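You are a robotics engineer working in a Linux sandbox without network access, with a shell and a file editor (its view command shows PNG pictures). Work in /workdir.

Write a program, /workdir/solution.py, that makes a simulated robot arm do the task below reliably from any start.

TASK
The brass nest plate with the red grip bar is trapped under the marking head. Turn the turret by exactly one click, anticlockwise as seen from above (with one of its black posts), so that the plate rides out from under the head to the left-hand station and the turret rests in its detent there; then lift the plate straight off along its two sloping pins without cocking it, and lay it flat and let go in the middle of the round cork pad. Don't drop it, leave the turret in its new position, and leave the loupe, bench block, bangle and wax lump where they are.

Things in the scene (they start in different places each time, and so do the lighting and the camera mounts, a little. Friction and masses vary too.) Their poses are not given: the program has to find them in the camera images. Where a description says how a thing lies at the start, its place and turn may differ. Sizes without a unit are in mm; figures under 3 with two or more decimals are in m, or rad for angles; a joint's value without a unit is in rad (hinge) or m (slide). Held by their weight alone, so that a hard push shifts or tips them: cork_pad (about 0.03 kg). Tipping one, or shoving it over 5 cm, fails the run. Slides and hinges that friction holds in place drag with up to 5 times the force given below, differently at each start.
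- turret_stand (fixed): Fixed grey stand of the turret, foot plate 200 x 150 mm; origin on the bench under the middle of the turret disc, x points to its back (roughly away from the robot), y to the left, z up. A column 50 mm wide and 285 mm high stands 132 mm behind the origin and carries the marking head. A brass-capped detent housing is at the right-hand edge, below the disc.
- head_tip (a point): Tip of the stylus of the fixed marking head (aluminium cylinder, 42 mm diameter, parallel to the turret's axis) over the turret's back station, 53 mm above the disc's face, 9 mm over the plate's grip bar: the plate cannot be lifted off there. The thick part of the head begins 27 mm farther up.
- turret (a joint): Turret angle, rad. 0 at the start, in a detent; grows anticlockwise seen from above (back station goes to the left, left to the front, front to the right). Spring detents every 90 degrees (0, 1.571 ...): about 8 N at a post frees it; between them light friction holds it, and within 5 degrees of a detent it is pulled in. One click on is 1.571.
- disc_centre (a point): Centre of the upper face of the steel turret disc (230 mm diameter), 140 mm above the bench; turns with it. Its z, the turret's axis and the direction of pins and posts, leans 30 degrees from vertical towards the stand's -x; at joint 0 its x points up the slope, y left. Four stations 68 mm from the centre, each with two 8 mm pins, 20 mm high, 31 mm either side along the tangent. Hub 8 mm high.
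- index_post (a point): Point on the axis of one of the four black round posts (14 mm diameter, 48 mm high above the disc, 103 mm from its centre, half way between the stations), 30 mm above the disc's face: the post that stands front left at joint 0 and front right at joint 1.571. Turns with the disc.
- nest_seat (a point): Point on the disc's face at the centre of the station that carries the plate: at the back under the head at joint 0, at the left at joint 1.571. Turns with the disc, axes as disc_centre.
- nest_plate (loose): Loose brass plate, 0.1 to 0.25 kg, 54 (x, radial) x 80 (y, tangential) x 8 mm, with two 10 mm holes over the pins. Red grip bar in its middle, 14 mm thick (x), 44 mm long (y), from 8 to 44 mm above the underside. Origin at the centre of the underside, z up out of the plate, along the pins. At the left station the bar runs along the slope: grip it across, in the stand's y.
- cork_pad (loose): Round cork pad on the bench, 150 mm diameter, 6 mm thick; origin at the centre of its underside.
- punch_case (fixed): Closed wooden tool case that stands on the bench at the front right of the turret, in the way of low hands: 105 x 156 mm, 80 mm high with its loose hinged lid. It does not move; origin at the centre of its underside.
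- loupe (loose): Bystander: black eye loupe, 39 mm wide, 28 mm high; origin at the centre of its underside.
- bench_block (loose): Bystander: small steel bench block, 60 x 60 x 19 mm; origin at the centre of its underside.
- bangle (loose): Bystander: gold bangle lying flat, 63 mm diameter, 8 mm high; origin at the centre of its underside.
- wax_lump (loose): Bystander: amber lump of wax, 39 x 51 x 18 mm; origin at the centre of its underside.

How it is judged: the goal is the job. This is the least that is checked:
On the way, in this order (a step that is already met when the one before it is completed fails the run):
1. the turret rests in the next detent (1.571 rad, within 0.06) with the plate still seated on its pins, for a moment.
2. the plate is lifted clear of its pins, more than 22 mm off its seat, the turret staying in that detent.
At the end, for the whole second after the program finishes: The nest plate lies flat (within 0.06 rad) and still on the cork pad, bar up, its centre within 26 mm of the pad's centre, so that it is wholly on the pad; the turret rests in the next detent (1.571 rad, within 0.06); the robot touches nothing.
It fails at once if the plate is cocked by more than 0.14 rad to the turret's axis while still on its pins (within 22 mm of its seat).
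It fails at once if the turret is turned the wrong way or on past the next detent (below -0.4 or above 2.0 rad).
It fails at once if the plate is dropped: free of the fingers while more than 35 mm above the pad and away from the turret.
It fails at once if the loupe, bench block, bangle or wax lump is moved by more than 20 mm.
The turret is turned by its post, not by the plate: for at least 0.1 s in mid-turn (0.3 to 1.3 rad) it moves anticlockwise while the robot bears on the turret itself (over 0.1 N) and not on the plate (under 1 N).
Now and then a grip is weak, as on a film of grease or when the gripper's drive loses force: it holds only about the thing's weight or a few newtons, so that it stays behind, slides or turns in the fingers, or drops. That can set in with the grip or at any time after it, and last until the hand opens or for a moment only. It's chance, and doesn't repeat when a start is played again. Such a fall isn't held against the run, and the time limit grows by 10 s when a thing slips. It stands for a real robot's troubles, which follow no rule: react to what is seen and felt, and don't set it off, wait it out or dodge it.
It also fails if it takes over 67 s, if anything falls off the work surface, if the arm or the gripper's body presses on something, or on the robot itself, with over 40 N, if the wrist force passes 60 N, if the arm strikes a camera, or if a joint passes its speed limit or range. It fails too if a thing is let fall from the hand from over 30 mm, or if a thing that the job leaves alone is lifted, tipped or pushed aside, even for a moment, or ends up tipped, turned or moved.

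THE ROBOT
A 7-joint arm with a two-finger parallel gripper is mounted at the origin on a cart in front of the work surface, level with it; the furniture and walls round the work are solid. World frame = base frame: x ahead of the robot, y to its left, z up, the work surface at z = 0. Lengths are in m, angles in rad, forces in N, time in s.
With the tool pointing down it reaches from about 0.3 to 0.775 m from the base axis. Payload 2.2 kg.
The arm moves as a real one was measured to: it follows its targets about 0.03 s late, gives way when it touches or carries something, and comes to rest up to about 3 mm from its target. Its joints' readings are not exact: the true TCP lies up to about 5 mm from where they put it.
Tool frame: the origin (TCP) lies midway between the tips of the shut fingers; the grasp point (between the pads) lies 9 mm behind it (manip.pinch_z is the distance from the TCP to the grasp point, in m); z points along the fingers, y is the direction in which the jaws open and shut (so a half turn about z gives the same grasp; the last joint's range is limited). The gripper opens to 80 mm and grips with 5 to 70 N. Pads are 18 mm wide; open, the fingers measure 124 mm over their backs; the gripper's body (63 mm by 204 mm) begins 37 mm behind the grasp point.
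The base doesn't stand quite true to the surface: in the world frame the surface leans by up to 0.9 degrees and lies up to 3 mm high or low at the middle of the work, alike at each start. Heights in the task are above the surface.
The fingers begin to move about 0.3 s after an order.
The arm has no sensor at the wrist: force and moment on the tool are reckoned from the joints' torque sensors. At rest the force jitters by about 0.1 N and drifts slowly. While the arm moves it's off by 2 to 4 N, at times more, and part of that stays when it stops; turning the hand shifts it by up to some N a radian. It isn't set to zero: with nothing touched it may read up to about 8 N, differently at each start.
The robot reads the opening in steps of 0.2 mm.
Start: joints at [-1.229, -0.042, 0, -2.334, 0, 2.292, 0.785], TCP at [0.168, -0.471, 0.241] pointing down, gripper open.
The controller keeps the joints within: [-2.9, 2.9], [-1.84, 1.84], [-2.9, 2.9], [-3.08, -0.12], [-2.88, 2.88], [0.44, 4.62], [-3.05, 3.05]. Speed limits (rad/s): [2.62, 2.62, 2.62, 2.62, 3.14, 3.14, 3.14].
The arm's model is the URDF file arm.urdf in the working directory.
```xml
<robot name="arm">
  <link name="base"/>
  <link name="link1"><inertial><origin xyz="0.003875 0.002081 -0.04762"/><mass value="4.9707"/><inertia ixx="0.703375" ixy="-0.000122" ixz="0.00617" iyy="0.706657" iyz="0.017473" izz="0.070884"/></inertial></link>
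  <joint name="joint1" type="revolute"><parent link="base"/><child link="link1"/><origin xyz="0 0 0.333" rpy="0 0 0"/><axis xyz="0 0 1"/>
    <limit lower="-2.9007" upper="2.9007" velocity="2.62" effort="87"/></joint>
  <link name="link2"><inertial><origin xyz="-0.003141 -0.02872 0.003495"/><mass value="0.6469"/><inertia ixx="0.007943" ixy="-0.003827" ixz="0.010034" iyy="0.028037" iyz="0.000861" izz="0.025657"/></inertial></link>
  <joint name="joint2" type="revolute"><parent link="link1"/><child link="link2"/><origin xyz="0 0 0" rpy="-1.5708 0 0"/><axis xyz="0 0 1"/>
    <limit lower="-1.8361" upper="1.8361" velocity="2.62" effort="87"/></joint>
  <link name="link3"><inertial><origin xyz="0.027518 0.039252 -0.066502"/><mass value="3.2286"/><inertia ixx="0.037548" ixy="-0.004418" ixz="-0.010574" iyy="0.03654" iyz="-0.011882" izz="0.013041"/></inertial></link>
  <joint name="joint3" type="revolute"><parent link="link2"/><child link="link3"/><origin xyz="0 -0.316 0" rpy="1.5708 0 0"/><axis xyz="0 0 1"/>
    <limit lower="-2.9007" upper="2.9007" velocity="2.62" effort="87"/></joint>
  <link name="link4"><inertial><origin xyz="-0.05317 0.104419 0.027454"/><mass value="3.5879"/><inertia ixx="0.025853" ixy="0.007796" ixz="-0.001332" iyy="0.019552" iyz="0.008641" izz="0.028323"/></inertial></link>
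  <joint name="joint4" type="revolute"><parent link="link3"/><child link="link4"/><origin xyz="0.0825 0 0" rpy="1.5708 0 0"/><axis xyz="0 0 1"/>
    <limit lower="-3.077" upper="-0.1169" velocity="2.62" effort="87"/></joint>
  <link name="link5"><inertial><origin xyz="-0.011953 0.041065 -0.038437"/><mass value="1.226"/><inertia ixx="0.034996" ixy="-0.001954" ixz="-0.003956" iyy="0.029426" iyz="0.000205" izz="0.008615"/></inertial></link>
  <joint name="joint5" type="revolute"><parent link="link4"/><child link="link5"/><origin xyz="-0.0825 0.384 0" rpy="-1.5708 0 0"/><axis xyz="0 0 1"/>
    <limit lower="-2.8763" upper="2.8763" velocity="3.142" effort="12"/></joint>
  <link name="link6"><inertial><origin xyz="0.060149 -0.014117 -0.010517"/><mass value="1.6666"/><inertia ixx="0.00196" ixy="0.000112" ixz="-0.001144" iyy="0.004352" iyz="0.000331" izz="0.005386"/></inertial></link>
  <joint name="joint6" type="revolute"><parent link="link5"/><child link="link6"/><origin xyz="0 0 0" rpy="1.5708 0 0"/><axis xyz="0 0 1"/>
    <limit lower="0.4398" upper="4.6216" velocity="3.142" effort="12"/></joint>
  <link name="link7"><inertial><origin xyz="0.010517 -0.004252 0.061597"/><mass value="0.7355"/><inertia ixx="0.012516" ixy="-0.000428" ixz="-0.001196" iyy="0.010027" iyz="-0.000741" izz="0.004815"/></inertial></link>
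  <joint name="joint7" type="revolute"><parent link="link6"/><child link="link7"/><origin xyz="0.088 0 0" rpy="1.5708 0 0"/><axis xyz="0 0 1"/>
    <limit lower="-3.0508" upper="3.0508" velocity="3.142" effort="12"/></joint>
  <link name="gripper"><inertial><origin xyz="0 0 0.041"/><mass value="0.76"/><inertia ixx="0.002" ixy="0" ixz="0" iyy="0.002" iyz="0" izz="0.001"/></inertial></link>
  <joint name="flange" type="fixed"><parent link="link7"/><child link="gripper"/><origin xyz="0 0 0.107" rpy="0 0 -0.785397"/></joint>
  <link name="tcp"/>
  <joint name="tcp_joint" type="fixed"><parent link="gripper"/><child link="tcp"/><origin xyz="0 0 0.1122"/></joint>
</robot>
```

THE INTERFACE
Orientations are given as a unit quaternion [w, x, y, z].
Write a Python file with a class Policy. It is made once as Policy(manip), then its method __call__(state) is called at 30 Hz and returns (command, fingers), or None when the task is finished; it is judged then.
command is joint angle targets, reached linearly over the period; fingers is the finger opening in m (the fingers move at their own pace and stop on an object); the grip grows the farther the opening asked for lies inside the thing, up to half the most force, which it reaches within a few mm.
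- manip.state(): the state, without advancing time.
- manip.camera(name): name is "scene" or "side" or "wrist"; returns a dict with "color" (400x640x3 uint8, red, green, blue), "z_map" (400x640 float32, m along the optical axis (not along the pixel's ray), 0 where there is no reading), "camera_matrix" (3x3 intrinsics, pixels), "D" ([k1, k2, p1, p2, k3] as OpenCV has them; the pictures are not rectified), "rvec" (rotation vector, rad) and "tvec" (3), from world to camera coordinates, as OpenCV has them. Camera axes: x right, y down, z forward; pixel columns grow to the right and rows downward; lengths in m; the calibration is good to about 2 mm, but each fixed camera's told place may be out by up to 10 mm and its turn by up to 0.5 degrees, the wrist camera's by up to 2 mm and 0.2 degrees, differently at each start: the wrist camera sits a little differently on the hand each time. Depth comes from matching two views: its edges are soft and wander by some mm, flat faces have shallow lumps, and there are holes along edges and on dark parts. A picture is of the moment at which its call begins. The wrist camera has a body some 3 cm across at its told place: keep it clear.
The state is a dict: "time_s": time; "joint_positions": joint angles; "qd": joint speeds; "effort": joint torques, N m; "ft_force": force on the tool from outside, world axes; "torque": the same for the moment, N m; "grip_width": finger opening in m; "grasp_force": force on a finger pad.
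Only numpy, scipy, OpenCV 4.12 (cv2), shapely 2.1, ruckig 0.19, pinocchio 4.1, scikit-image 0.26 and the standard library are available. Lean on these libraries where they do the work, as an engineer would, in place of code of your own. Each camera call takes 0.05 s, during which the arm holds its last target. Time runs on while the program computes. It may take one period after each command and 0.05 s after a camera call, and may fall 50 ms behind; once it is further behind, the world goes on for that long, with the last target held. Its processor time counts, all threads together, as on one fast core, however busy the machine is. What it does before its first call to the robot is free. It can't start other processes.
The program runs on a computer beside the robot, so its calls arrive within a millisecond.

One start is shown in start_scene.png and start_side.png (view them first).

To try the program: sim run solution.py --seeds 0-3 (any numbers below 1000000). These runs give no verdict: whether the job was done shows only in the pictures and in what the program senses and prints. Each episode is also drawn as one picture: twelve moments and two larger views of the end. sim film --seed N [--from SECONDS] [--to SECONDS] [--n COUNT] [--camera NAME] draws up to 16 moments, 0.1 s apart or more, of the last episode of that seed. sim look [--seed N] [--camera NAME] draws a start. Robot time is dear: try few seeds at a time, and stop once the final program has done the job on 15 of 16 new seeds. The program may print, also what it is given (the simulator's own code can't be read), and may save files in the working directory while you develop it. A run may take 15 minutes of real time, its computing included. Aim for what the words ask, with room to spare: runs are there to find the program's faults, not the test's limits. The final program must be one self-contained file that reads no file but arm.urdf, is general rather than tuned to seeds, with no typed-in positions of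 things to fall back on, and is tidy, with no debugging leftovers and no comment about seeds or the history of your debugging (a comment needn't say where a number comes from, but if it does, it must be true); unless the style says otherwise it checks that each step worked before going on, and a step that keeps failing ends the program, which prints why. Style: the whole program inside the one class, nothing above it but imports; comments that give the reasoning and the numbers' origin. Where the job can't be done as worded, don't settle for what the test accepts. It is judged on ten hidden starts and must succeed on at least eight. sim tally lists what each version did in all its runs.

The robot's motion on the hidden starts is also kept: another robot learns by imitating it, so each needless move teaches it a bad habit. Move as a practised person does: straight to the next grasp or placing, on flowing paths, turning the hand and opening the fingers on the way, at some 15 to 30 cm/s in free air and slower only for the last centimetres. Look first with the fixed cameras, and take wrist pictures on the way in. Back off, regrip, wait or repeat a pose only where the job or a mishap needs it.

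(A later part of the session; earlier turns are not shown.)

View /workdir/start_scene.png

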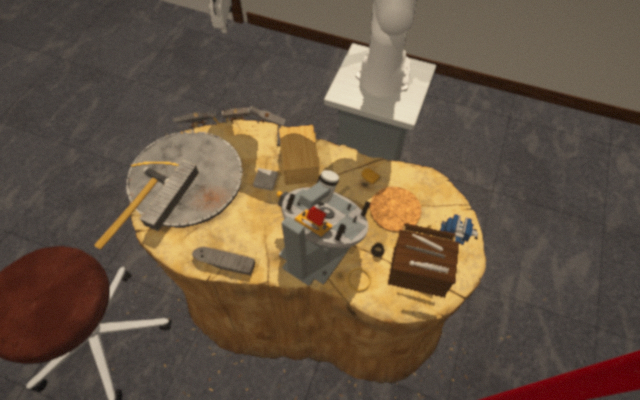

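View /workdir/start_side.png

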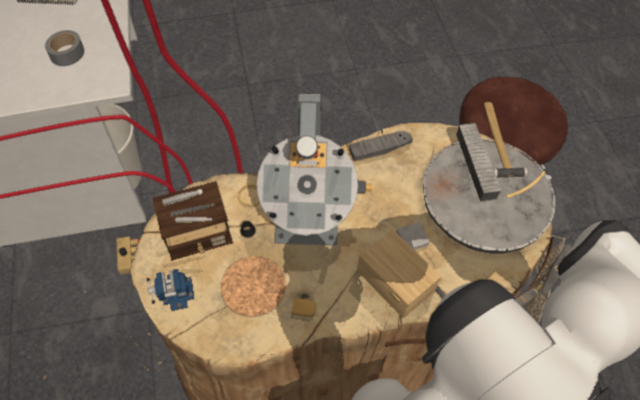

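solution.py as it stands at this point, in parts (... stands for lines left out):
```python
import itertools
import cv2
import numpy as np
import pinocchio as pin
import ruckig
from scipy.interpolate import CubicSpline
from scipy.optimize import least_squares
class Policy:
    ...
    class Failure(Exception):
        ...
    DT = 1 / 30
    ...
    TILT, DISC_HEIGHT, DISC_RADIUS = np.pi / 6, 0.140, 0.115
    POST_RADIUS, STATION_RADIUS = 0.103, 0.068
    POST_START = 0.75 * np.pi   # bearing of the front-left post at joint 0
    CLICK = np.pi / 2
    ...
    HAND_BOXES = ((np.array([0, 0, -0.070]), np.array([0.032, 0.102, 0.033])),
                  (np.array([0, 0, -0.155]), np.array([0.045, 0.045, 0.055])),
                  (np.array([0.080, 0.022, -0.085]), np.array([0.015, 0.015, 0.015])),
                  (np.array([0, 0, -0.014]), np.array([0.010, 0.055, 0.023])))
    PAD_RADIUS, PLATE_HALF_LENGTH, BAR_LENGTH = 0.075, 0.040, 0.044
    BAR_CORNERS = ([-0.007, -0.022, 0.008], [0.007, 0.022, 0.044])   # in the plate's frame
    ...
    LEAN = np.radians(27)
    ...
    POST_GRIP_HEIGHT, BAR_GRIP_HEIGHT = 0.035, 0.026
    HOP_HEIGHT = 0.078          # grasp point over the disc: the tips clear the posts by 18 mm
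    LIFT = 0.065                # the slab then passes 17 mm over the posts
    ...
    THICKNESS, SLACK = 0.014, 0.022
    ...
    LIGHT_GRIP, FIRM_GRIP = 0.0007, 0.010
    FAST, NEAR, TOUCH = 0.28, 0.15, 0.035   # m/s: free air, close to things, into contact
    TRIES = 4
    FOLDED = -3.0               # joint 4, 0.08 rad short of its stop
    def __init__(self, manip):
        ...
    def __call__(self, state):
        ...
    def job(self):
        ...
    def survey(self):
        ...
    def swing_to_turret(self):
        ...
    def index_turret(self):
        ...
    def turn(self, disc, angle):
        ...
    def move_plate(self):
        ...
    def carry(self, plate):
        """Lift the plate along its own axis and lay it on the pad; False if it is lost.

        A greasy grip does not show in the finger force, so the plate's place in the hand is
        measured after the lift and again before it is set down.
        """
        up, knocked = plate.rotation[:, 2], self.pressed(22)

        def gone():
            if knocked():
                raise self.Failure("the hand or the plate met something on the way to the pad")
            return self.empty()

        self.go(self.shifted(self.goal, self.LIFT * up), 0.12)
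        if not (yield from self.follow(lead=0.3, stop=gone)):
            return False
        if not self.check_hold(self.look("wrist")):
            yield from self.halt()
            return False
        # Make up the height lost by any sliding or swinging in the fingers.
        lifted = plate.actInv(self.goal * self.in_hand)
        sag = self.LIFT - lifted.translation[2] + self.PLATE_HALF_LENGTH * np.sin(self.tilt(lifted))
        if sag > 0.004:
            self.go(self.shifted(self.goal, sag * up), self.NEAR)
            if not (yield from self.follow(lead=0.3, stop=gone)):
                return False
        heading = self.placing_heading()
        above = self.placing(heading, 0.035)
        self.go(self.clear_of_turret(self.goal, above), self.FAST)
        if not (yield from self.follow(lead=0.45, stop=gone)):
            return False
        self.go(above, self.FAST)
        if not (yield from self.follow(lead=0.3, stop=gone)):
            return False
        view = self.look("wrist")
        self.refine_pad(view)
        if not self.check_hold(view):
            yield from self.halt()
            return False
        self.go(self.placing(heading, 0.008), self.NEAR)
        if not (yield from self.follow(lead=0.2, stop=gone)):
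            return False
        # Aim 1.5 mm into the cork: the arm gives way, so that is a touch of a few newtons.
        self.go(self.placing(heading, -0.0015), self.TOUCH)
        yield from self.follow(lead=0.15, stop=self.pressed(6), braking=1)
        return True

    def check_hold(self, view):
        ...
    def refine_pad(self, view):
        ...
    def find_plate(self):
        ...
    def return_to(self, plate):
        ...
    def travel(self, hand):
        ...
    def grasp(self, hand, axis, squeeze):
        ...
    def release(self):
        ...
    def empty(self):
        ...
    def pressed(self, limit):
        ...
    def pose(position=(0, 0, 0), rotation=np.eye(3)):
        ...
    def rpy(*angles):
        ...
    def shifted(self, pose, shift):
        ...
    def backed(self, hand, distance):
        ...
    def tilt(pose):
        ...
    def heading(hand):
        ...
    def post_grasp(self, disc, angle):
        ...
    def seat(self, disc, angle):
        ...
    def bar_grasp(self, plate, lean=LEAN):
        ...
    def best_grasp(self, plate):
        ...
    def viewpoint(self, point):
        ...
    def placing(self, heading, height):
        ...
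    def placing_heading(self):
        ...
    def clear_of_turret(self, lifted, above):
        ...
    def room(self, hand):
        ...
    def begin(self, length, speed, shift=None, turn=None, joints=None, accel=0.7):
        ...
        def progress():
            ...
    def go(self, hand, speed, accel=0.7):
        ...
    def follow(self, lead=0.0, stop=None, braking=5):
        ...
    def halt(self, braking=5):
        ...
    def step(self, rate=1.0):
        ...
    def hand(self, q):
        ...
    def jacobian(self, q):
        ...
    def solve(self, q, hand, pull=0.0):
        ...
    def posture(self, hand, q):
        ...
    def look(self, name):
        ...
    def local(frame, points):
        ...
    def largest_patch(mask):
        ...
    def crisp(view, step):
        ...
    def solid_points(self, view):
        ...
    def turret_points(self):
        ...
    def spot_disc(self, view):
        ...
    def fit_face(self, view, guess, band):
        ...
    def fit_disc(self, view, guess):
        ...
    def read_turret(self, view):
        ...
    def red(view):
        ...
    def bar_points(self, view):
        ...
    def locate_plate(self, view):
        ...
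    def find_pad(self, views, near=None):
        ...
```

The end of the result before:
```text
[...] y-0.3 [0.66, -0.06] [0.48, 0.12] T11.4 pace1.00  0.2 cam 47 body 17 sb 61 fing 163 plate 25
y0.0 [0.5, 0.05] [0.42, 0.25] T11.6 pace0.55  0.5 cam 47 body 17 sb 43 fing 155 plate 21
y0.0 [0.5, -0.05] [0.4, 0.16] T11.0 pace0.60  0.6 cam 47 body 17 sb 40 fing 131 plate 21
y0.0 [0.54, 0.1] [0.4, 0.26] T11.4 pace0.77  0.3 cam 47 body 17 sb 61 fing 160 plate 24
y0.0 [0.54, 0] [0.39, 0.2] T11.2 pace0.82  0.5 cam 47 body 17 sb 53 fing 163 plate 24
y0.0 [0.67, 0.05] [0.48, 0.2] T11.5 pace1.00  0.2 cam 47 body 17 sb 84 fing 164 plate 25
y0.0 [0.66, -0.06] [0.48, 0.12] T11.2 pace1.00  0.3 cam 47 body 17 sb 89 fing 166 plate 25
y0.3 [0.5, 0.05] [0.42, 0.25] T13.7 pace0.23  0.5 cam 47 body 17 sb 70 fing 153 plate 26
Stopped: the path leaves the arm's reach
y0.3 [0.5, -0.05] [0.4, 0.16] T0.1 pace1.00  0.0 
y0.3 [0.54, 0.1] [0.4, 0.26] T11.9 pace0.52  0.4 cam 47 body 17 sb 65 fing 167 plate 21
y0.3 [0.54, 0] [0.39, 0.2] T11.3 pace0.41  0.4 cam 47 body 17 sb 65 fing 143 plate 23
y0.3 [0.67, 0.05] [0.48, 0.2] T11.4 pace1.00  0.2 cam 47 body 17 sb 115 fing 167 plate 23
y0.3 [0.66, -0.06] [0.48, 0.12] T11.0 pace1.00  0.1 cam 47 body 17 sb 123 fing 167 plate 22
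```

```bash
cd /workdir; python - <<'E'
s=open('solution.py').read()
a='''        if not (yield from self.follow(lead=0.2, stop=gone)):
            return False
'''
assert s.count(a)==1
s=s.replace(a,'''        early = self.pressed(12)   # a plate that has slid since the picture lands early
        if not (yield from self.follow(lead=0.2, stop=lambda: self.empty() or early(), braking=2)):
            return not self.empty()
''')
open('solution.py','w').write(s)
E
cat solution.py; awk 'length>100' solution.py | wc -l
```

```text
import itertools

import cv2
import numpy as np
import pinocchio as pin
import ruckig
from scipy.interpolate import CubicSpline
from scipy.optimize import least_squares


class Policy:
    """Index the turret by its front-left post, then carry the nest plate to the cork pad.

    The job is written as a generator that yields one command per period. Poses are
    pinocchio SE3s; a "hand" pose is that of the grasp point, with the tool's axes.
    Lengths are in m. Sizes of things are those of the task text unless said otherwise.
    """

    class Failure(Exception):
        """A step that cannot be put right; the message says why."""

    DT = 1 / 30

    # Turret, in the frame of its disc (x up the slope, y left, z along the pins).
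    TILT, DISC_HEIGHT, DISC_RADIUS = np.pi / 6, 0.140, 0.115
    POST_RADIUS, STATION_RADIUS = 0.103, 0.068
    POST_START = 0.75 * np.pi   # bearing of the front-left post at joint 0
    CLICK = np.pi / 2

    # Boxes in the hand frame, as (centre, half sizes): the gripper's body (back to the flange),
    # the wrist behind it (its width estimated from the pictures), the wrist camera (at its told
    # place) and the fingers at the widest opening used here.
    HAND_BOXES = ((np.array([0, 0, -0.070]), np.array([0.032, 0.102, 0.033])),
                  (np.array([0, 0, -0.155]), np.array([0.045, 0.045, 0.055])),
                  (np.array([0.080, 0.022, -0.085]), np.array([0.015, 0.015, 0.015])),
                  (np.array([0, 0, -0.014]), np.array([0.010, 0.055, 0.023])))
    PAD_RADIUS, PLATE_HALF_LENGTH, BAR_LENGTH = 0.075, 0.040, 0.044
    BAR_CORNERS = ([-0.007, -0.022, 0.008], [0.007, 0.022, 0.044])   # in the plate's frame

    # The hand leans 25 degrees off the pins, about the jaw axis, towards the robot. Along the
    # pins it would nearly line up with the forearm (a wrist singularity) and the wrist camera
    # would pass 9 mm from the marking head; leaning, the camera clears it by about 20 mm.
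    LEAN = np.radians(27)
    # A leaning pad reaches 12 mm above and below the grasp point. On the post that keeps it over
    # the 20 mm pins and under the 48 mm top; on the bar, 6 mm over the slab.
    POST_GRIP_HEIGHT, BAR_GRIP_HEIGHT = 0.035, 0.026
    HOP_HEIGHT = 0.078          # grasp point over the disc: the tips clear the posts by 18 mm
    LIFT = 0.065                # the slab then passes 17 mm over the posts
    # Post and bar are both 14 mm thick. Opening 22 mm wider keeps the fingers off the pins.
    THICKNESS, SLACK = 0.014, 0.022
    # How far inside a thing the fingers are ordered. The post has to turn between the pads and
    # gets about 15 N (measured); the bar gets the full 35 N.
    LIGHT_GRIP, FIRM_GRIP = 0.0007, 0.010

    FAST, NEAR, TOUCH = 0.28, 0.15, 0.035   # m/s: free air, close to things, into contact
    TRIES = 4
    FOLDED = -3.0               # joint 4, 0.08 rad short of its stop

    def __init__(self, manip):
        self.manip = manip
        self.model = pin.buildModelFromUrdf("arm.urdf")
        self.data = self.model.createData()
        self.tcp = self.model.getFrameId("tcp")
        self.to_tcp = self.pose([0, 0, manip.pinch_z])
        # The controller's ranges are the URDF's, rounded; stay 0.03 rad inside them.
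        self.q_min = self.model.lowerPositionLimit + 0.03
        self.q_max = self.model.upperPositionLimit - 0.03
        self.rays = {}
        self.moves, self.clock, self.pace = [], 0.0, 1.0
        self.script = self.job()

    def __call__(self, state):
        self.state = state
        try:
            return next(self.script, None)
        except self.Failure as why:
            print("Stopped:", why)
            return None

    # ------------------------------------------------------------------ the job

    def job(self):
        self.q = self.command = np.array(self.state["joint_positions"])
        self.width = self.THICKNESS   # of what the fingers hold, or will take next
        self.opening = self.width + self.SLACK
        self.survey()
        yield from self.swing_to_turret()
        yield from self.index_turret()
        yield from self.move_plate()
        print("Done: the turret is one click on and the plate lies on the pad.")

    def survey(self):
        """Place the turret, the pad and the obstacles roughly, from the fixed cameras."""
        views = [self.look("side"), self.look("scene")]
        self.stand = self.spot_disc(views[0])
        self.pad = self.find_pad(views)
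        if self.pad is None:
            raise self.Failure("the cork pad is not in sight")
        # The turret is left out here: it is added by its known shape once seen from close up.
        points = np.vstack([self.solid_points(view) for view in views])
        self.obstacles = points[np.linalg.norm((points - self.stand.translation)[:, :2], axis=1) > 0.14]

    def swing_to_turret(self):
        """Go straight to 80 mm above the post, returning while the hand still moves.

        The wrist passes its singularity on the way, so only the hand's position is prescribed
        and its turning is left to an even blend of the joints. The move is an offset from the
        posture at the far end, which fades out.
        """
        start = self.q
        for height in (0.08, 0.06, 0.045):   # lower only if a near turret folds the elbow up
            hover = self.shifted(self.post_grasp(self.stand, 0), height * self.stand.rotation[:, 2])
            # From a posture with the wrist bent outwards.
            end = self.posture(hover, np.array([0, 0.2, 0, -2.4, 0, 3.6, 0.8]))
            if end[3] > self.FOLDED:
                break
        origin = self.hand(start).translation
        chord = hover.translation - origin
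        # A bow of some 35 mm away from the base keeps the elbow off its stop.
        bow = 0.055 * np.cross(chord, [0, 0, 1])
        shares, offsets = np.linspace(0, 1, 7), []
        for s in shares:
            q = start + s * (end - start)
            point = origin + s * chord + 4 * s * (1 - s) * bow
            for _ in range(6):
                jac = self.jacobian(q)[:3]
                jac[:, 3] *= q[3] > self.FOLDED
                q = q + np.linalg.pinv(jac) @ (point - self.hand(q).translation)
                q[3] = max(q[3], min(self.FOLDED, end[3]))
            offsets.append(q - end)
        self.q, self.base, self.goal = end, hover, hover
        self.begin(np.linalg.norm(chord), self.FAST, joints=CubicSpline(shares, offsets))
        yield from self.follow(lead=0.3)

    def index_turret(self):
        """Turn the turret by its post, and confirm the click on the way to the plate."""
        self.stand = disc = self.fit_disc(self.look("wrist"), self.stand)
        self.obstacles = np.vstack([self.obstacles, self.turret_points()])
        angle, axis = 0.0, disc.rotation[:, 2]
        for _ in range(self.TRIES):
            if (yield from self.grasp(self.post_grasp(disc, angle), axis, self.LIGHT_GRIP)):
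                yield from self.turn(disc, angle)
            yield from self.release()
            rise = self.HOP_HEIGHT - disc.actInv(self.goal.translation)[2]
            self.go(self.shifted(self.goal, rise * axis), self.NEAR)
            yield from self.follow(lead=0.3)
            self.go(self.backed(self.bar_grasp(self.seat(disc, self.CLICK)), 0.058), self.FAST)
            yield from self.follow(lead=0.4)
            disc, angle = self.read_turret(self.look("wrist"))
            if abs(angle - self.CLICK) < 0.04:   # the detent holds it closer than this
                self.left_seat = self.seat(disc, angle)
                return
            if not -0.3 < angle < 1.9:
                break
            print(f"The turret stands at {angle:.2f} rad; taking the post again.")
            above = (self.HOP_HEIGHT - self.POST_GRIP_HEIGHT) * axis
            self.go(self.shifted(self.post_grasp(disc, angle), above), self.NEAR)
            yield from self.follow(lead=0.1)
        raise self.Failure(f"the turret is at {angle:.2f} rad, not in the next detent")

    def turn(self, disc, angle):
        """Lead the post round its circle to the next detent."""
        start, end = self.post_grasp(disc, angle), self.post_grasp(disc, self.CLICK)
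        self.begin(self.POST_RADIUS * abs(self.CLICK - angle), self.NEAR, accel=0.35,
                   shift=lambda s: (self.post_grasp(disc, angle + s * (self.CLICK - angle))
                                    .translation - start.translation),
                   turn=pin.log3(end.rotation @ start.rotation.T))
        self.goal = end
        # 45 N is well over the detent's 8 N and under the wrist's 60 N limit.
        if not (yield from self.follow(lead=0.2, stop=self.pressed(45))):
            print("The turret resists; letting go.")

    def move_plate(self):
        """Bring the plate to the pad, picking it up again wherever a slip leaves it."""
        plate = self.left_seat
        hand = self.bar_grasp(plate)
        for attempt in range(self.TRIES):
            if attempt:
                plate, hand = yield from self.return_to(plate)
            lost = False
            if (yield from self.grasp(hand, -hand.rotation[:, 2], self.FIRM_GRIP)):
                self.in_hand = hand.actInv(plate)
                lost = not (yield from self.carry(plate))
            yield from self.release()
            if lost:
                print("The plate slipped out of the grip.")
            else:
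                self.go(self.backed(self.goal, 0.06), self.NEAR)
                yield from self.follow()
            plate = yield from self.find_plate()
            # Well inside the 26 mm asked for, and so wholly on the pad; 0.06 rad counts as flat.
            if np.linalg.norm(plate.translation - self.pad) < 0.015 and self.tilt(plate) < 0.05:
                if lost:   # it fell in the right place, perhaps just under the fingers
                    self.go(self.backed(self.goal, 0.03), self.NEAR)
                    yield from self.follow()
                return
        raise self.Failure(f"the plate is not on the pad after {self.TRIES} tries")

    def carry(self, plate):
        """Lift the plate along its own axis and lay it on the pad; False if it is lost.

        A greasy grip does not show in the finger force, so the plate's place in the hand is
        measured after the lift and again before it is set down.
        """
        up, knocked = plate.rotation[:, 2], self.pressed(22)

        def gone():
            if knocked():
                raise self.Failure("the hand or the plate met something on the way to the pad")
            return self.empty()

        self.go(self.shifted(self.goal, self.LIFT * up), 0.12)
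        if not (yield from self.follow(lead=0.3, stop=gone)):
            return False
        if not self.check_hold(self.look("wrist")):
            yield from self.halt()
            return False
        # Make up the height lost by any sliding or swinging in the fingers.
        lifted = plate.actInv(self.goal * self.in_hand)
        sag = self.LIFT - lifted.translation[2] + self.PLATE_HALF_LENGTH * np.sin(self.tilt(lifted))
        if sag > 0.004:
            self.go(self.shifted(self.goal, sag * up), self.NEAR)
            if not (yield from self.follow(lead=0.3, stop=gone)):
                return False
        heading = self.placing_heading()
        above = self.placing(heading, 0.035)
        self.go(self.clear_of_turret(self.goal, above), self.FAST)
        if not (yield from self.follow(lead=0.45, stop=gone)):
            return False
        self.go(above, self.FAST)
        if not (yield from self.follow(lead=0.3, stop=gone)):
            return False
        view = self.look("wrist")
        self.refine_pad(view)
        if not self.check_hold(view):
            yield from self.halt()
            return False
        self.go(self.placing(heading, 0.008), self.NEAR)
        early = self.pressed(12)   # a plate that has slid since the picture lands early
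        if not (yield from self.follow(lead=0.2, stop=lambda: self.empty() or early(), braking=2)):
            return not self.empty()
        # Aim 1.5 mm into the cork: the arm gives way, so that is a touch of a few newtons.
        self.go(self.placing(heading, -0.0015), self.TOUCH)
        yield from self.follow(lead=0.15, stop=self.pressed(6), braking=1)
        return True

    def check_hold(self, view):
        """See how the plate lies in the hand; False if it is not between the pads."""
        plate = self.locate_plate(view)
        if plate is None:   # not made out: trust the fingers
            return not self.empty()
        seen = view["hand"].actInv(plate)
        pinch = seen.inverse().translation
        if np.linalg.norm(pinch - np.clip(pinch, *self.BAR_CORNERS)) > 0.015:
            return False   # farther from the bar than a pad reaches
        # Between flat pads it can only slide in their plane and turn about the jaw axis.
        side = np.array([0, -1, 0])
        up = seen.rotation[:, 2] * [1, 0, 1]
        up /= np.linalg.norm(up)
        self.in_hand = self.pose(seen.translation * [1, 0, 1], np.c_[side, np.cross(up, side), up])
        return True

    def refine_pad(self, view):
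        pad = self.find_pad([view], near=self.pad)
        if pad is not None:
            self.pad = pad

    def find_plate(self):
        """The pose of the plate once let go."""
        for _ in range(3):
            view = self.look("wrist")
            plate = self.locate_plate(view)
            if plate is not None and self.tilt(plate) < 1.0:
                if np.linalg.norm(plate.translation - self.pad) < 0.04:
                    self.refine_pad(view)   # a falling plate may have nudged it
                return plate
            # Not in full view: whichever camera sees some of the red bar says where to look.
            bar = self.bar_points(view)
            for name in ("scene", "side"):
                if len(bar) < 8:
                    bar = self.bar_points(self.look(name))
            # If none does, the arm hides it, and the pad is at the end of the way it was going.
            viewpoint = self.viewpoint(bar.mean(axis=0) if len(bar) >= 8 else self.pad)
            if np.linalg.norm(viewpoint.translation - self.goal.translation) < 0.02:
                break
            yield from self.travel(viewpoint)
        raise self.Failure("the plate is out of sight, or has tipped over so that its bar cannot be taken")

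    def return_to(self, plate):
        """Get above a plate that is not where it should be; return its frame and its grasp."""
        turned, hand, self.width = self.best_grasp(plate)
        self.opening = self.width + self.SLACK
        offset = hand.actInv(self.goal)
        if (np.linalg.norm(offset.translation[:2]) > 0.03 or offset.translation[2] > -0.035
                or np.linalg.norm(pin.log3(offset.rotation)) > 0.2):
            yield from self.travel(self.backed(hand, 0.06))
            turned, hand, self.width = self.best_grasp((yield from self.find_plate()))
< truncated lines 298-550 >
... change = spare + jac.T @ np.linalg.solve(jac @ jac.T + 1e-5 * np.eye(6), error - jac @ spare)
        change /= max(np.abs(change).max() / 0.2, 1)
        return np.clip(q + change, self.q_min, self.q_max)

    def posture(self, hand, q):
        """Joints for `hand`, starting from q, with joints 3 and 5 drawn towards zero."""
        for pull in np.linspace(0.2, 0, 30):
            q = self.solve(q, hand, pull * np.array([0, 0, 1, 0, 1, 0, 0]))
        return q

    # ------------------------------------------------------------------ seeing

    def look(self, name):
        """Take a picture; return its colours and world points, and where depth is valid."""
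        hand = self.hand(np.array(self.manip.state()["joint_positions"]))
        shot = self.manip.camera(name)
        stride = 2 if name == "wrist" else 1   # close up, every other pixel is plenty
        depth = shot["z_map"][::stride, ::stride]
        if name not in self.rays:
            pixels = np.indices(depth.shape, np.float32)[::-1].reshape(2, -1).T * stride
            flat = cv2.undistortPoints(np.ascontiguousarray(pixels[:, None]),
                                       np.array(shot["camera_matrix"]), np.array(shot["D"]))
            self.rays[name] = np.dstack([flat.reshape(*depth.shape, 2), np.ones_like(depth)])
        rotation = cv2.Rodrigues(np.array(shot["rvec"], float))[0].astype(np.float32)
        eye = -rotation.T @ np.array(shot["tvec"], np.float32)
        rays = cv2.transform(self.rays[name], rotation.T)
        return dict(color=shot["color"][::stride, ::stride].astype(np.float32) + 1, depth=depth,
                    valid=depth > 0, points=eye + rays * depth[..., None], eye=eye, rays=rays,
                    hand=hand)

    @staticmethod
    def local(frame, points):
        return (points - frame.translation) @ frame.rotation

    @staticmethod
    def largest_patch(mask):
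        count, labels, stats, _ = cv2.connectedComponentsWithStats(mask.astype(np.uint8))
        return labels == 1 + np.argmax(stats[1:, cv2.CC_STAT_AREA]) if count > 1 else mask

    @staticmethod
    def crisp(view, step):
        """Pixels away from depth edges, where the readings smear between near and far."""
        filled = cv2.medianBlur(np.ascontiguousarray(view["depth"]), 3)
        return view["valid"] & (cv2.morphologyEx(filled, cv2.MORPH_GRADIENT, np.ones((3, 3))) < step)

    def solid_points(self, view):
        """Whatever stands over 35 mm high (the bystanders are lower), thinned out."""
        height = view["points"][..., 2]
        return view["points"][self.crisp(view, 0.015) & (height > 0.035) & (height < 0.35)][::3]

    def turret_points(self):
        """The disc, its posts and the marking head as rings of points about 5 mm apart."""
        corner = self.POST_RADIUS / np.sqrt(2)
        # x, y, radius, bottom, top. The top of the head is read off the depth pictures.
        cylinders = [(0, 0, radius, 0, 0) for radius in np.linspace(0.015, self.DISC_RADIUS, 6)]
        cylinders += [(x, y, 0.007, 0, 0.048) for x in (corner, -corner) for y in (corner, -corner)]
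        cylinders += [(self.STATION_RADIUS, 0, 0.021, 0.080, 0.170)]
        points = [(x + radius * np.cos(a), y + radius * np.sin(a), z)
                  for x, y, radius, bottom, top in cylinders
                  for a in np.arange(0, 2 * np.pi, 0.005 / radius)
                  for z in np.arange(top, bottom - 1e-6, -0.006)]
        return np.array(points) @ self.stand.rotation.T + self.stand.translation

    def spot_disc(self, view):
        """The disc is the largest face that slopes 30 degrees towards the robot at its height."""
        points, valid = view["points"], view["valid"].astype(np.float32)
        smooth = (cv2.blur(points * valid[..., None], (5, 5))
                  / np.maximum(cv2.blur(valid, (5, 5)), 0.01)[..., None])
        rows, cols = np.nonzero(view["valid"][3:-3, 3:-3]
                                & (np.abs(points[3:-3, 3:-3, 2] - self.DISC_HEIGHT) < 0.07))
        rows, cols = rows + 3, cols + 3
        normals = np.cross(smooth[rows + 3, cols] - smooth[rows - 3, cols],
                           smooth[rows, cols + 3] - smooth[rows, cols - 3])
        normals /= np.linalg.norm(normals, axis=1, keepdims=True) + 1e-12
        sloping = np.zeros_like(valid, np.uint8)
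        sloping[rows, cols] = ((np.abs(np.arccos(normals[:, 2].clip(-1, 1)) - self.TILT) < 0.2)
                               & (normals[:, 0] < 0))
        patch = self.largest_patch(cv2.morphologyEx(sloping, cv2.MORPH_OPEN, np.ones((3, 3))) > 0)
        if patch.sum() < 500:
            raise self.Failure("the turret's disc is not in sight")
        normal = np.median(normals[patch[rows, cols]], axis=0)
        slope = self.rpy(0, -self.TILT, np.arctan2(-normal[1], -normal[0]))
        face = self.fit_face(view, self.pose(points[patch].mean(axis=0), slope), band=0.006)
        # The told height and tilt are better known than this camera's own pose.
        normal = face.rotation[:, 2]
        return self.pose([*face.translation[:2], self.DISC_HEIGHT],
                         self.rpy(0, -self.TILT, np.arctan2(-normal[1], -normal[0])))

    def fit_face(self, view, guess, band):
        """Fit the disc's plane, then a circle to its rim. The x axis stays near the guess's."""
        inside = view["valid"] & (np.square(view["points"] - guess.translation.astype(np.float32))
                                  .sum(axis=2) < (self.DISC_RADIUS + 0.04) ** 2)
        points = view["points"][inside]
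        centre, normal = guess.translation, guess.rotation[:, 2]
        sample = points[::max(len(points) // 3000, 1)]
        for width in (0.03, 0.012, 2 * band, band, band):
            face = sample[np.abs((sample - centre) @ normal) < width]
            if len(face) < 200:
                raise self.Failure("the turret's disc is not where it was seen")
            centre = face.mean(axis=0)
            normal = np.linalg.eigh(np.cov(face.T))[1][:, 0]
            normal *= np.sign(normal[2])
        tip = pin.Quaternion.FromTwoVectors(guess.rotation[:, 2], normal).matrix()
        plane = self.pose(guess.translation + (centre - guess.translation) @ normal * normal,
                          tip @ guess.rotation)
        # The rim is where the face borders on something farther away, not on the plate, the
        # posts, the fingers or the edge of the picture.
        height = np.where(view["valid"], (view["points"] - centre.astype(np.float32))
                          @ normal.astype(np.float32), -1)
        beyond = cv2.morphologyEx((height < -band).astype(np.uint8), cv2.MORPH_OPEN, np.ones((4, 4)))
        border = cv2.dilate(beyond, np.ones((3, 3))) > 0
        covered = cv2.dilate((height > 2 * band).astype(np.uint8), np.ones((5, 5))) > 0
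        rays = view["rays"][inside & (np.abs(height) < band) & border & ~covered]
        if len(rays) < 60:
            raise self.Failure("the rim of the turret's disc is not in sight")
        hits = view["eye"] + rays * ((centre - view["eye"]) @ normal / (rays @ normal))[:, None]
        rim = self.local(plane, hits)[:, :2]
        # A robust loss, tightened in two stages, ignores what is left of other edges.
        circle = np.array([0, 0, self.DISC_RADIUS])
        for scale in (0.006, 0.001):
            circle = least_squares(lambda c: np.linalg.norm(rim - c[:2], axis=1) - c[2], circle,
                                   loss="cauchy", f_scale=scale, xtol=1e-4).x
        # Soft depth edges eat into the rim, by some 10 mm in the fixed cameras.
        if not -0.02 < circle[2] - self.DISC_RADIUS < 0.008:
            raise self.Failure("the sloping face is not the size of the turret's disc")
        return plane * self.pose([circle[0], circle[1], 0])

    def fit_disc(self, view, guess):
        """The disc from close up, its x axis turned onto the station nearest the guess's."""
        face = self.fit_face(view, guess, band=0.003)
        points = self.local(face, view["points"][view["valid"] & (view["depth"] < 0.4)])
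        points = points[np.abs(points[:, 2] - 0.044) < 0.008]
        tops = points[np.abs(np.hypot(points[:, 0], points[:, 1]) - self.POST_RADIUS) < 0.010]
        if len(tops) < 15:
            raise self.Failure("the turret's posts are not in sight")
        # Four posts half way between four stations: average the fourfold bearing.
        turned = np.angle(-np.exp(4j * np.arctan2(tops[:, 1], tops[:, 0])).sum()) / 4
        return face * self.pose(rotation=self.rpy(0, 0, turned))

    def read_turret(self, view):
        """The disc's frame at joint 0 as seen now, and the turret's angle: the posts give it
        within a quarter turn, the red bar tells which quarter."""
        disc = self.fit_disc(view, self.stand)
        up_slope = self.stand.rotation.T @ disc.rotation[:, 0]
        angle = np.arctan2(up_slope[1], up_slope[0])
        disc = disc * self.pose(rotation=self.rpy(0, 0, -angle))
        red = self.local(disc, view["points"][self.red(view)])
        red = red[(np.linalg.norm(red[:, :2], axis=1) < 0.095) & (np.abs(red[:, 2] - 0.03) < 0.025)]
        if len(red) < 20:
            raise self.Failure("the plate is not on the turret")
        bearing = np.arctan2(red[:, 1].mean(), red[:, 0].mean())
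        return disc, angle + self.CLICK * np.round((bearing - angle) / self.CLICK)

    @staticmethod
    def red(view):
        """The grip bar. Cork, brass and wood have under twice as much red as green."""
        r, g, b = np.moveaxis(view["color"], 2, 0)
        return view["valid"] & (r > 2.5 * g) & (r > 2.5 * b) & (r > 35)

    def bar_points(self, view):
        """Points of the grip bar: the largest red patch on the bench near the turret or the pad."""
        mask = self.red(view)
        points = view["points"][mask]
        middle = (self.stand.translation + self.pad)[:2] / 2
        mask[mask] = ((np.linalg.norm(points[:, :2] - middle, axis=1) < 0.3)
                      & (points[:, 2] > -0.015) & (points[:, 2] < 0.3))
        return view["points"][self.largest_patch(mask)]

    def locate_plate(self, view):
        """The plate's pose from close up, or None: the brass face round the foot of the bar gives
        its plane, the bar's outline on that plane its place and turn."""
        bar = self.bar_points(view).astype(float)
        if len(bar) < 80:
            return None
        middle = bar.mean(axis=0)
        r, g, b = np.moveaxis(view["color"], 2, 0)
        brass = view["points"][(b < 0.6 * g) & (r < 2 * g) & self.crisp(view, 0.004)]
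        brass = brass[np.linalg.norm(brass - middle, axis=1) < 0.06].astype(float)
        if len(brass) < 60:
            return None
        brass = brass[::max(len(brass) // 500, 1)]
        # RANSAC among the planes from which the bar stands 36 mm out: bench and cork are much
        # the same colour as brass, but lie 8 mm farther down.
        a, b, c = brass[np.random.default_rng(0).integers(len(brass), size=(3, 300))]
        normals = np.cross(b - a, c - a)
        normals /= np.linalg.norm(normals, axis=1, keepdims=True) + 1e-12
        normals *= np.sign(((middle - a) * normals).sum(axis=1, keepdims=True))
        levels = (a * normals).sum(axis=1)
        tops = np.percentile(bar[::max(len(bar) // 200, 1)] @ normals.T, 85, axis=0) - levels
        fits = (np.abs(brass @ normals.T - levels) < 0.0012) & (np.abs(tops - 0.036) < 0.004)
        face = brass[fits[:, fits.sum(axis=0).argmax()]]
        if len(face) < 40:
            return None
        up = np.linalg.eigh(np.cov(face.T))[1][:, 0]
        up *= np.sign((middle - face.mean(axis=0)) @ up)
        plane = self.pose(face.mean(axis=0), pin.Quaternion.FromTwoVectors(np.eye(3)[2], up).matrix())
        outline = self.local(plane, bar)
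        outline = outline[outline[:, 2] > 0.030, :2]
        if len(outline) < 40:
            return None
        along = np.linalg.eigh(np.cov(outline.T))[1][:, 1]
        along *= np.sign(along @ (plane.rotation.T @ view["hand"].rotation[:, 0])[:2]) or 1
        axes = self.rpy(0, 0, np.arctan2(along[1], along[0]) - np.pi / 2)
        low, high = np.percentile(outline @ axes[:2, :2], [2, 98], axis=0)
        if not (0.008 < high[0] - low[0] < 0.02 and 0.028 < high[1] - low[1] < 0.052):
            return None   # not the 14 x 44 mm top of the bar
        # The hand may hide the end nearer to it; the percentiles span 40 mm of a whole bar.
        low[1] = min(low[1], high[1] - 0.040)
        return plane * self.pose(rotation=axes) * self.pose([*(low + high) / 2, -0.008])

    def find_pad(self, views, near=None):
        """Centre of the pad's upper face, or None: the 150 mm circle on the bench that is most
        clearly redder and higher than the ring round it, in a map seen from above."""
        cell, half = (0.005, 0.8) if near is None else (0.002, 0.13)
        corner = (np.zeros(2) if near is None else near[:2]) - half
        size = int(2 * half / cell)
        reach = int((self.PAD_RADIUS + 0.018) / cell)
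        radius = cell * np.hypot(*np.mgrid[-reach:reach + 1, -reach:reach + 1])
        disc = (radius < self.PAD_RADIUS).astype(np.float32)
        ring = ((radius >= self.PAD_RADIUS) & (radius < reach * cell)).astype(np.float32)
        score, low_points = 0, []
        for view in views:
            low = view["valid"] & (np.abs(view["points"][..., 2]) < 0.025) & self.crisp(view, 0.015)
            points, color = view["points"][low], view["color"][low]
            index = np.floor((points[:, :2] - corner) / cell).astype(int)
            keep = ((index >= 0) & (index < size)).all(axis=1)
            index = index[keep] @ [size, 1]
            # The pad is about 0.15 up in log(red / green) and 6 mm up in height: weigh them alike.
            cue = np.log(color[keep, 0] / color[keep, 1]) / 0.15 + points[keep, 2] / 0.006
            count = np.bincount(index, minlength=size * size).reshape(size, size)
            mean = np.bincount(index, cue, size * size).reshape(size, size) / np.maximum(count, 1)
            seen = (count > 0).astype(np.float32)
            (cover_in, sum_in), (cover_out, sum_out) = (
                [cv2.filter2D(layer.astype(np.float32), -1, kernel / kernel.sum(),
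                              borderType=cv2.BORDER_CONSTANT) for layer in (seen, mean)]
                for kernel in (disc, ring))
            enough = (cover_in > (0.8 if near is None else 0.25)) & (cover_out > 0.3)
            score = score + enough * (sum_in / np.maximum(cover_in, 0.1)
                                      - sum_out / np.maximum(cover_out, 0.1))
            low_points.append(points)
        if score.max() < 0.8 * len(views):
            return None
        centre = corner + cell * (np.array(np.unravel_index(score.argmax(), score.shape)) + 0.5)
        points = np.vstack(low_points)
        on_pad = np.linalg.norm(points[:, :2] - centre, axis=1) < self.PAD_RADIUS - 0.008
        return np.r_[centre, np.median(points[on_pad, 2])]
10
```

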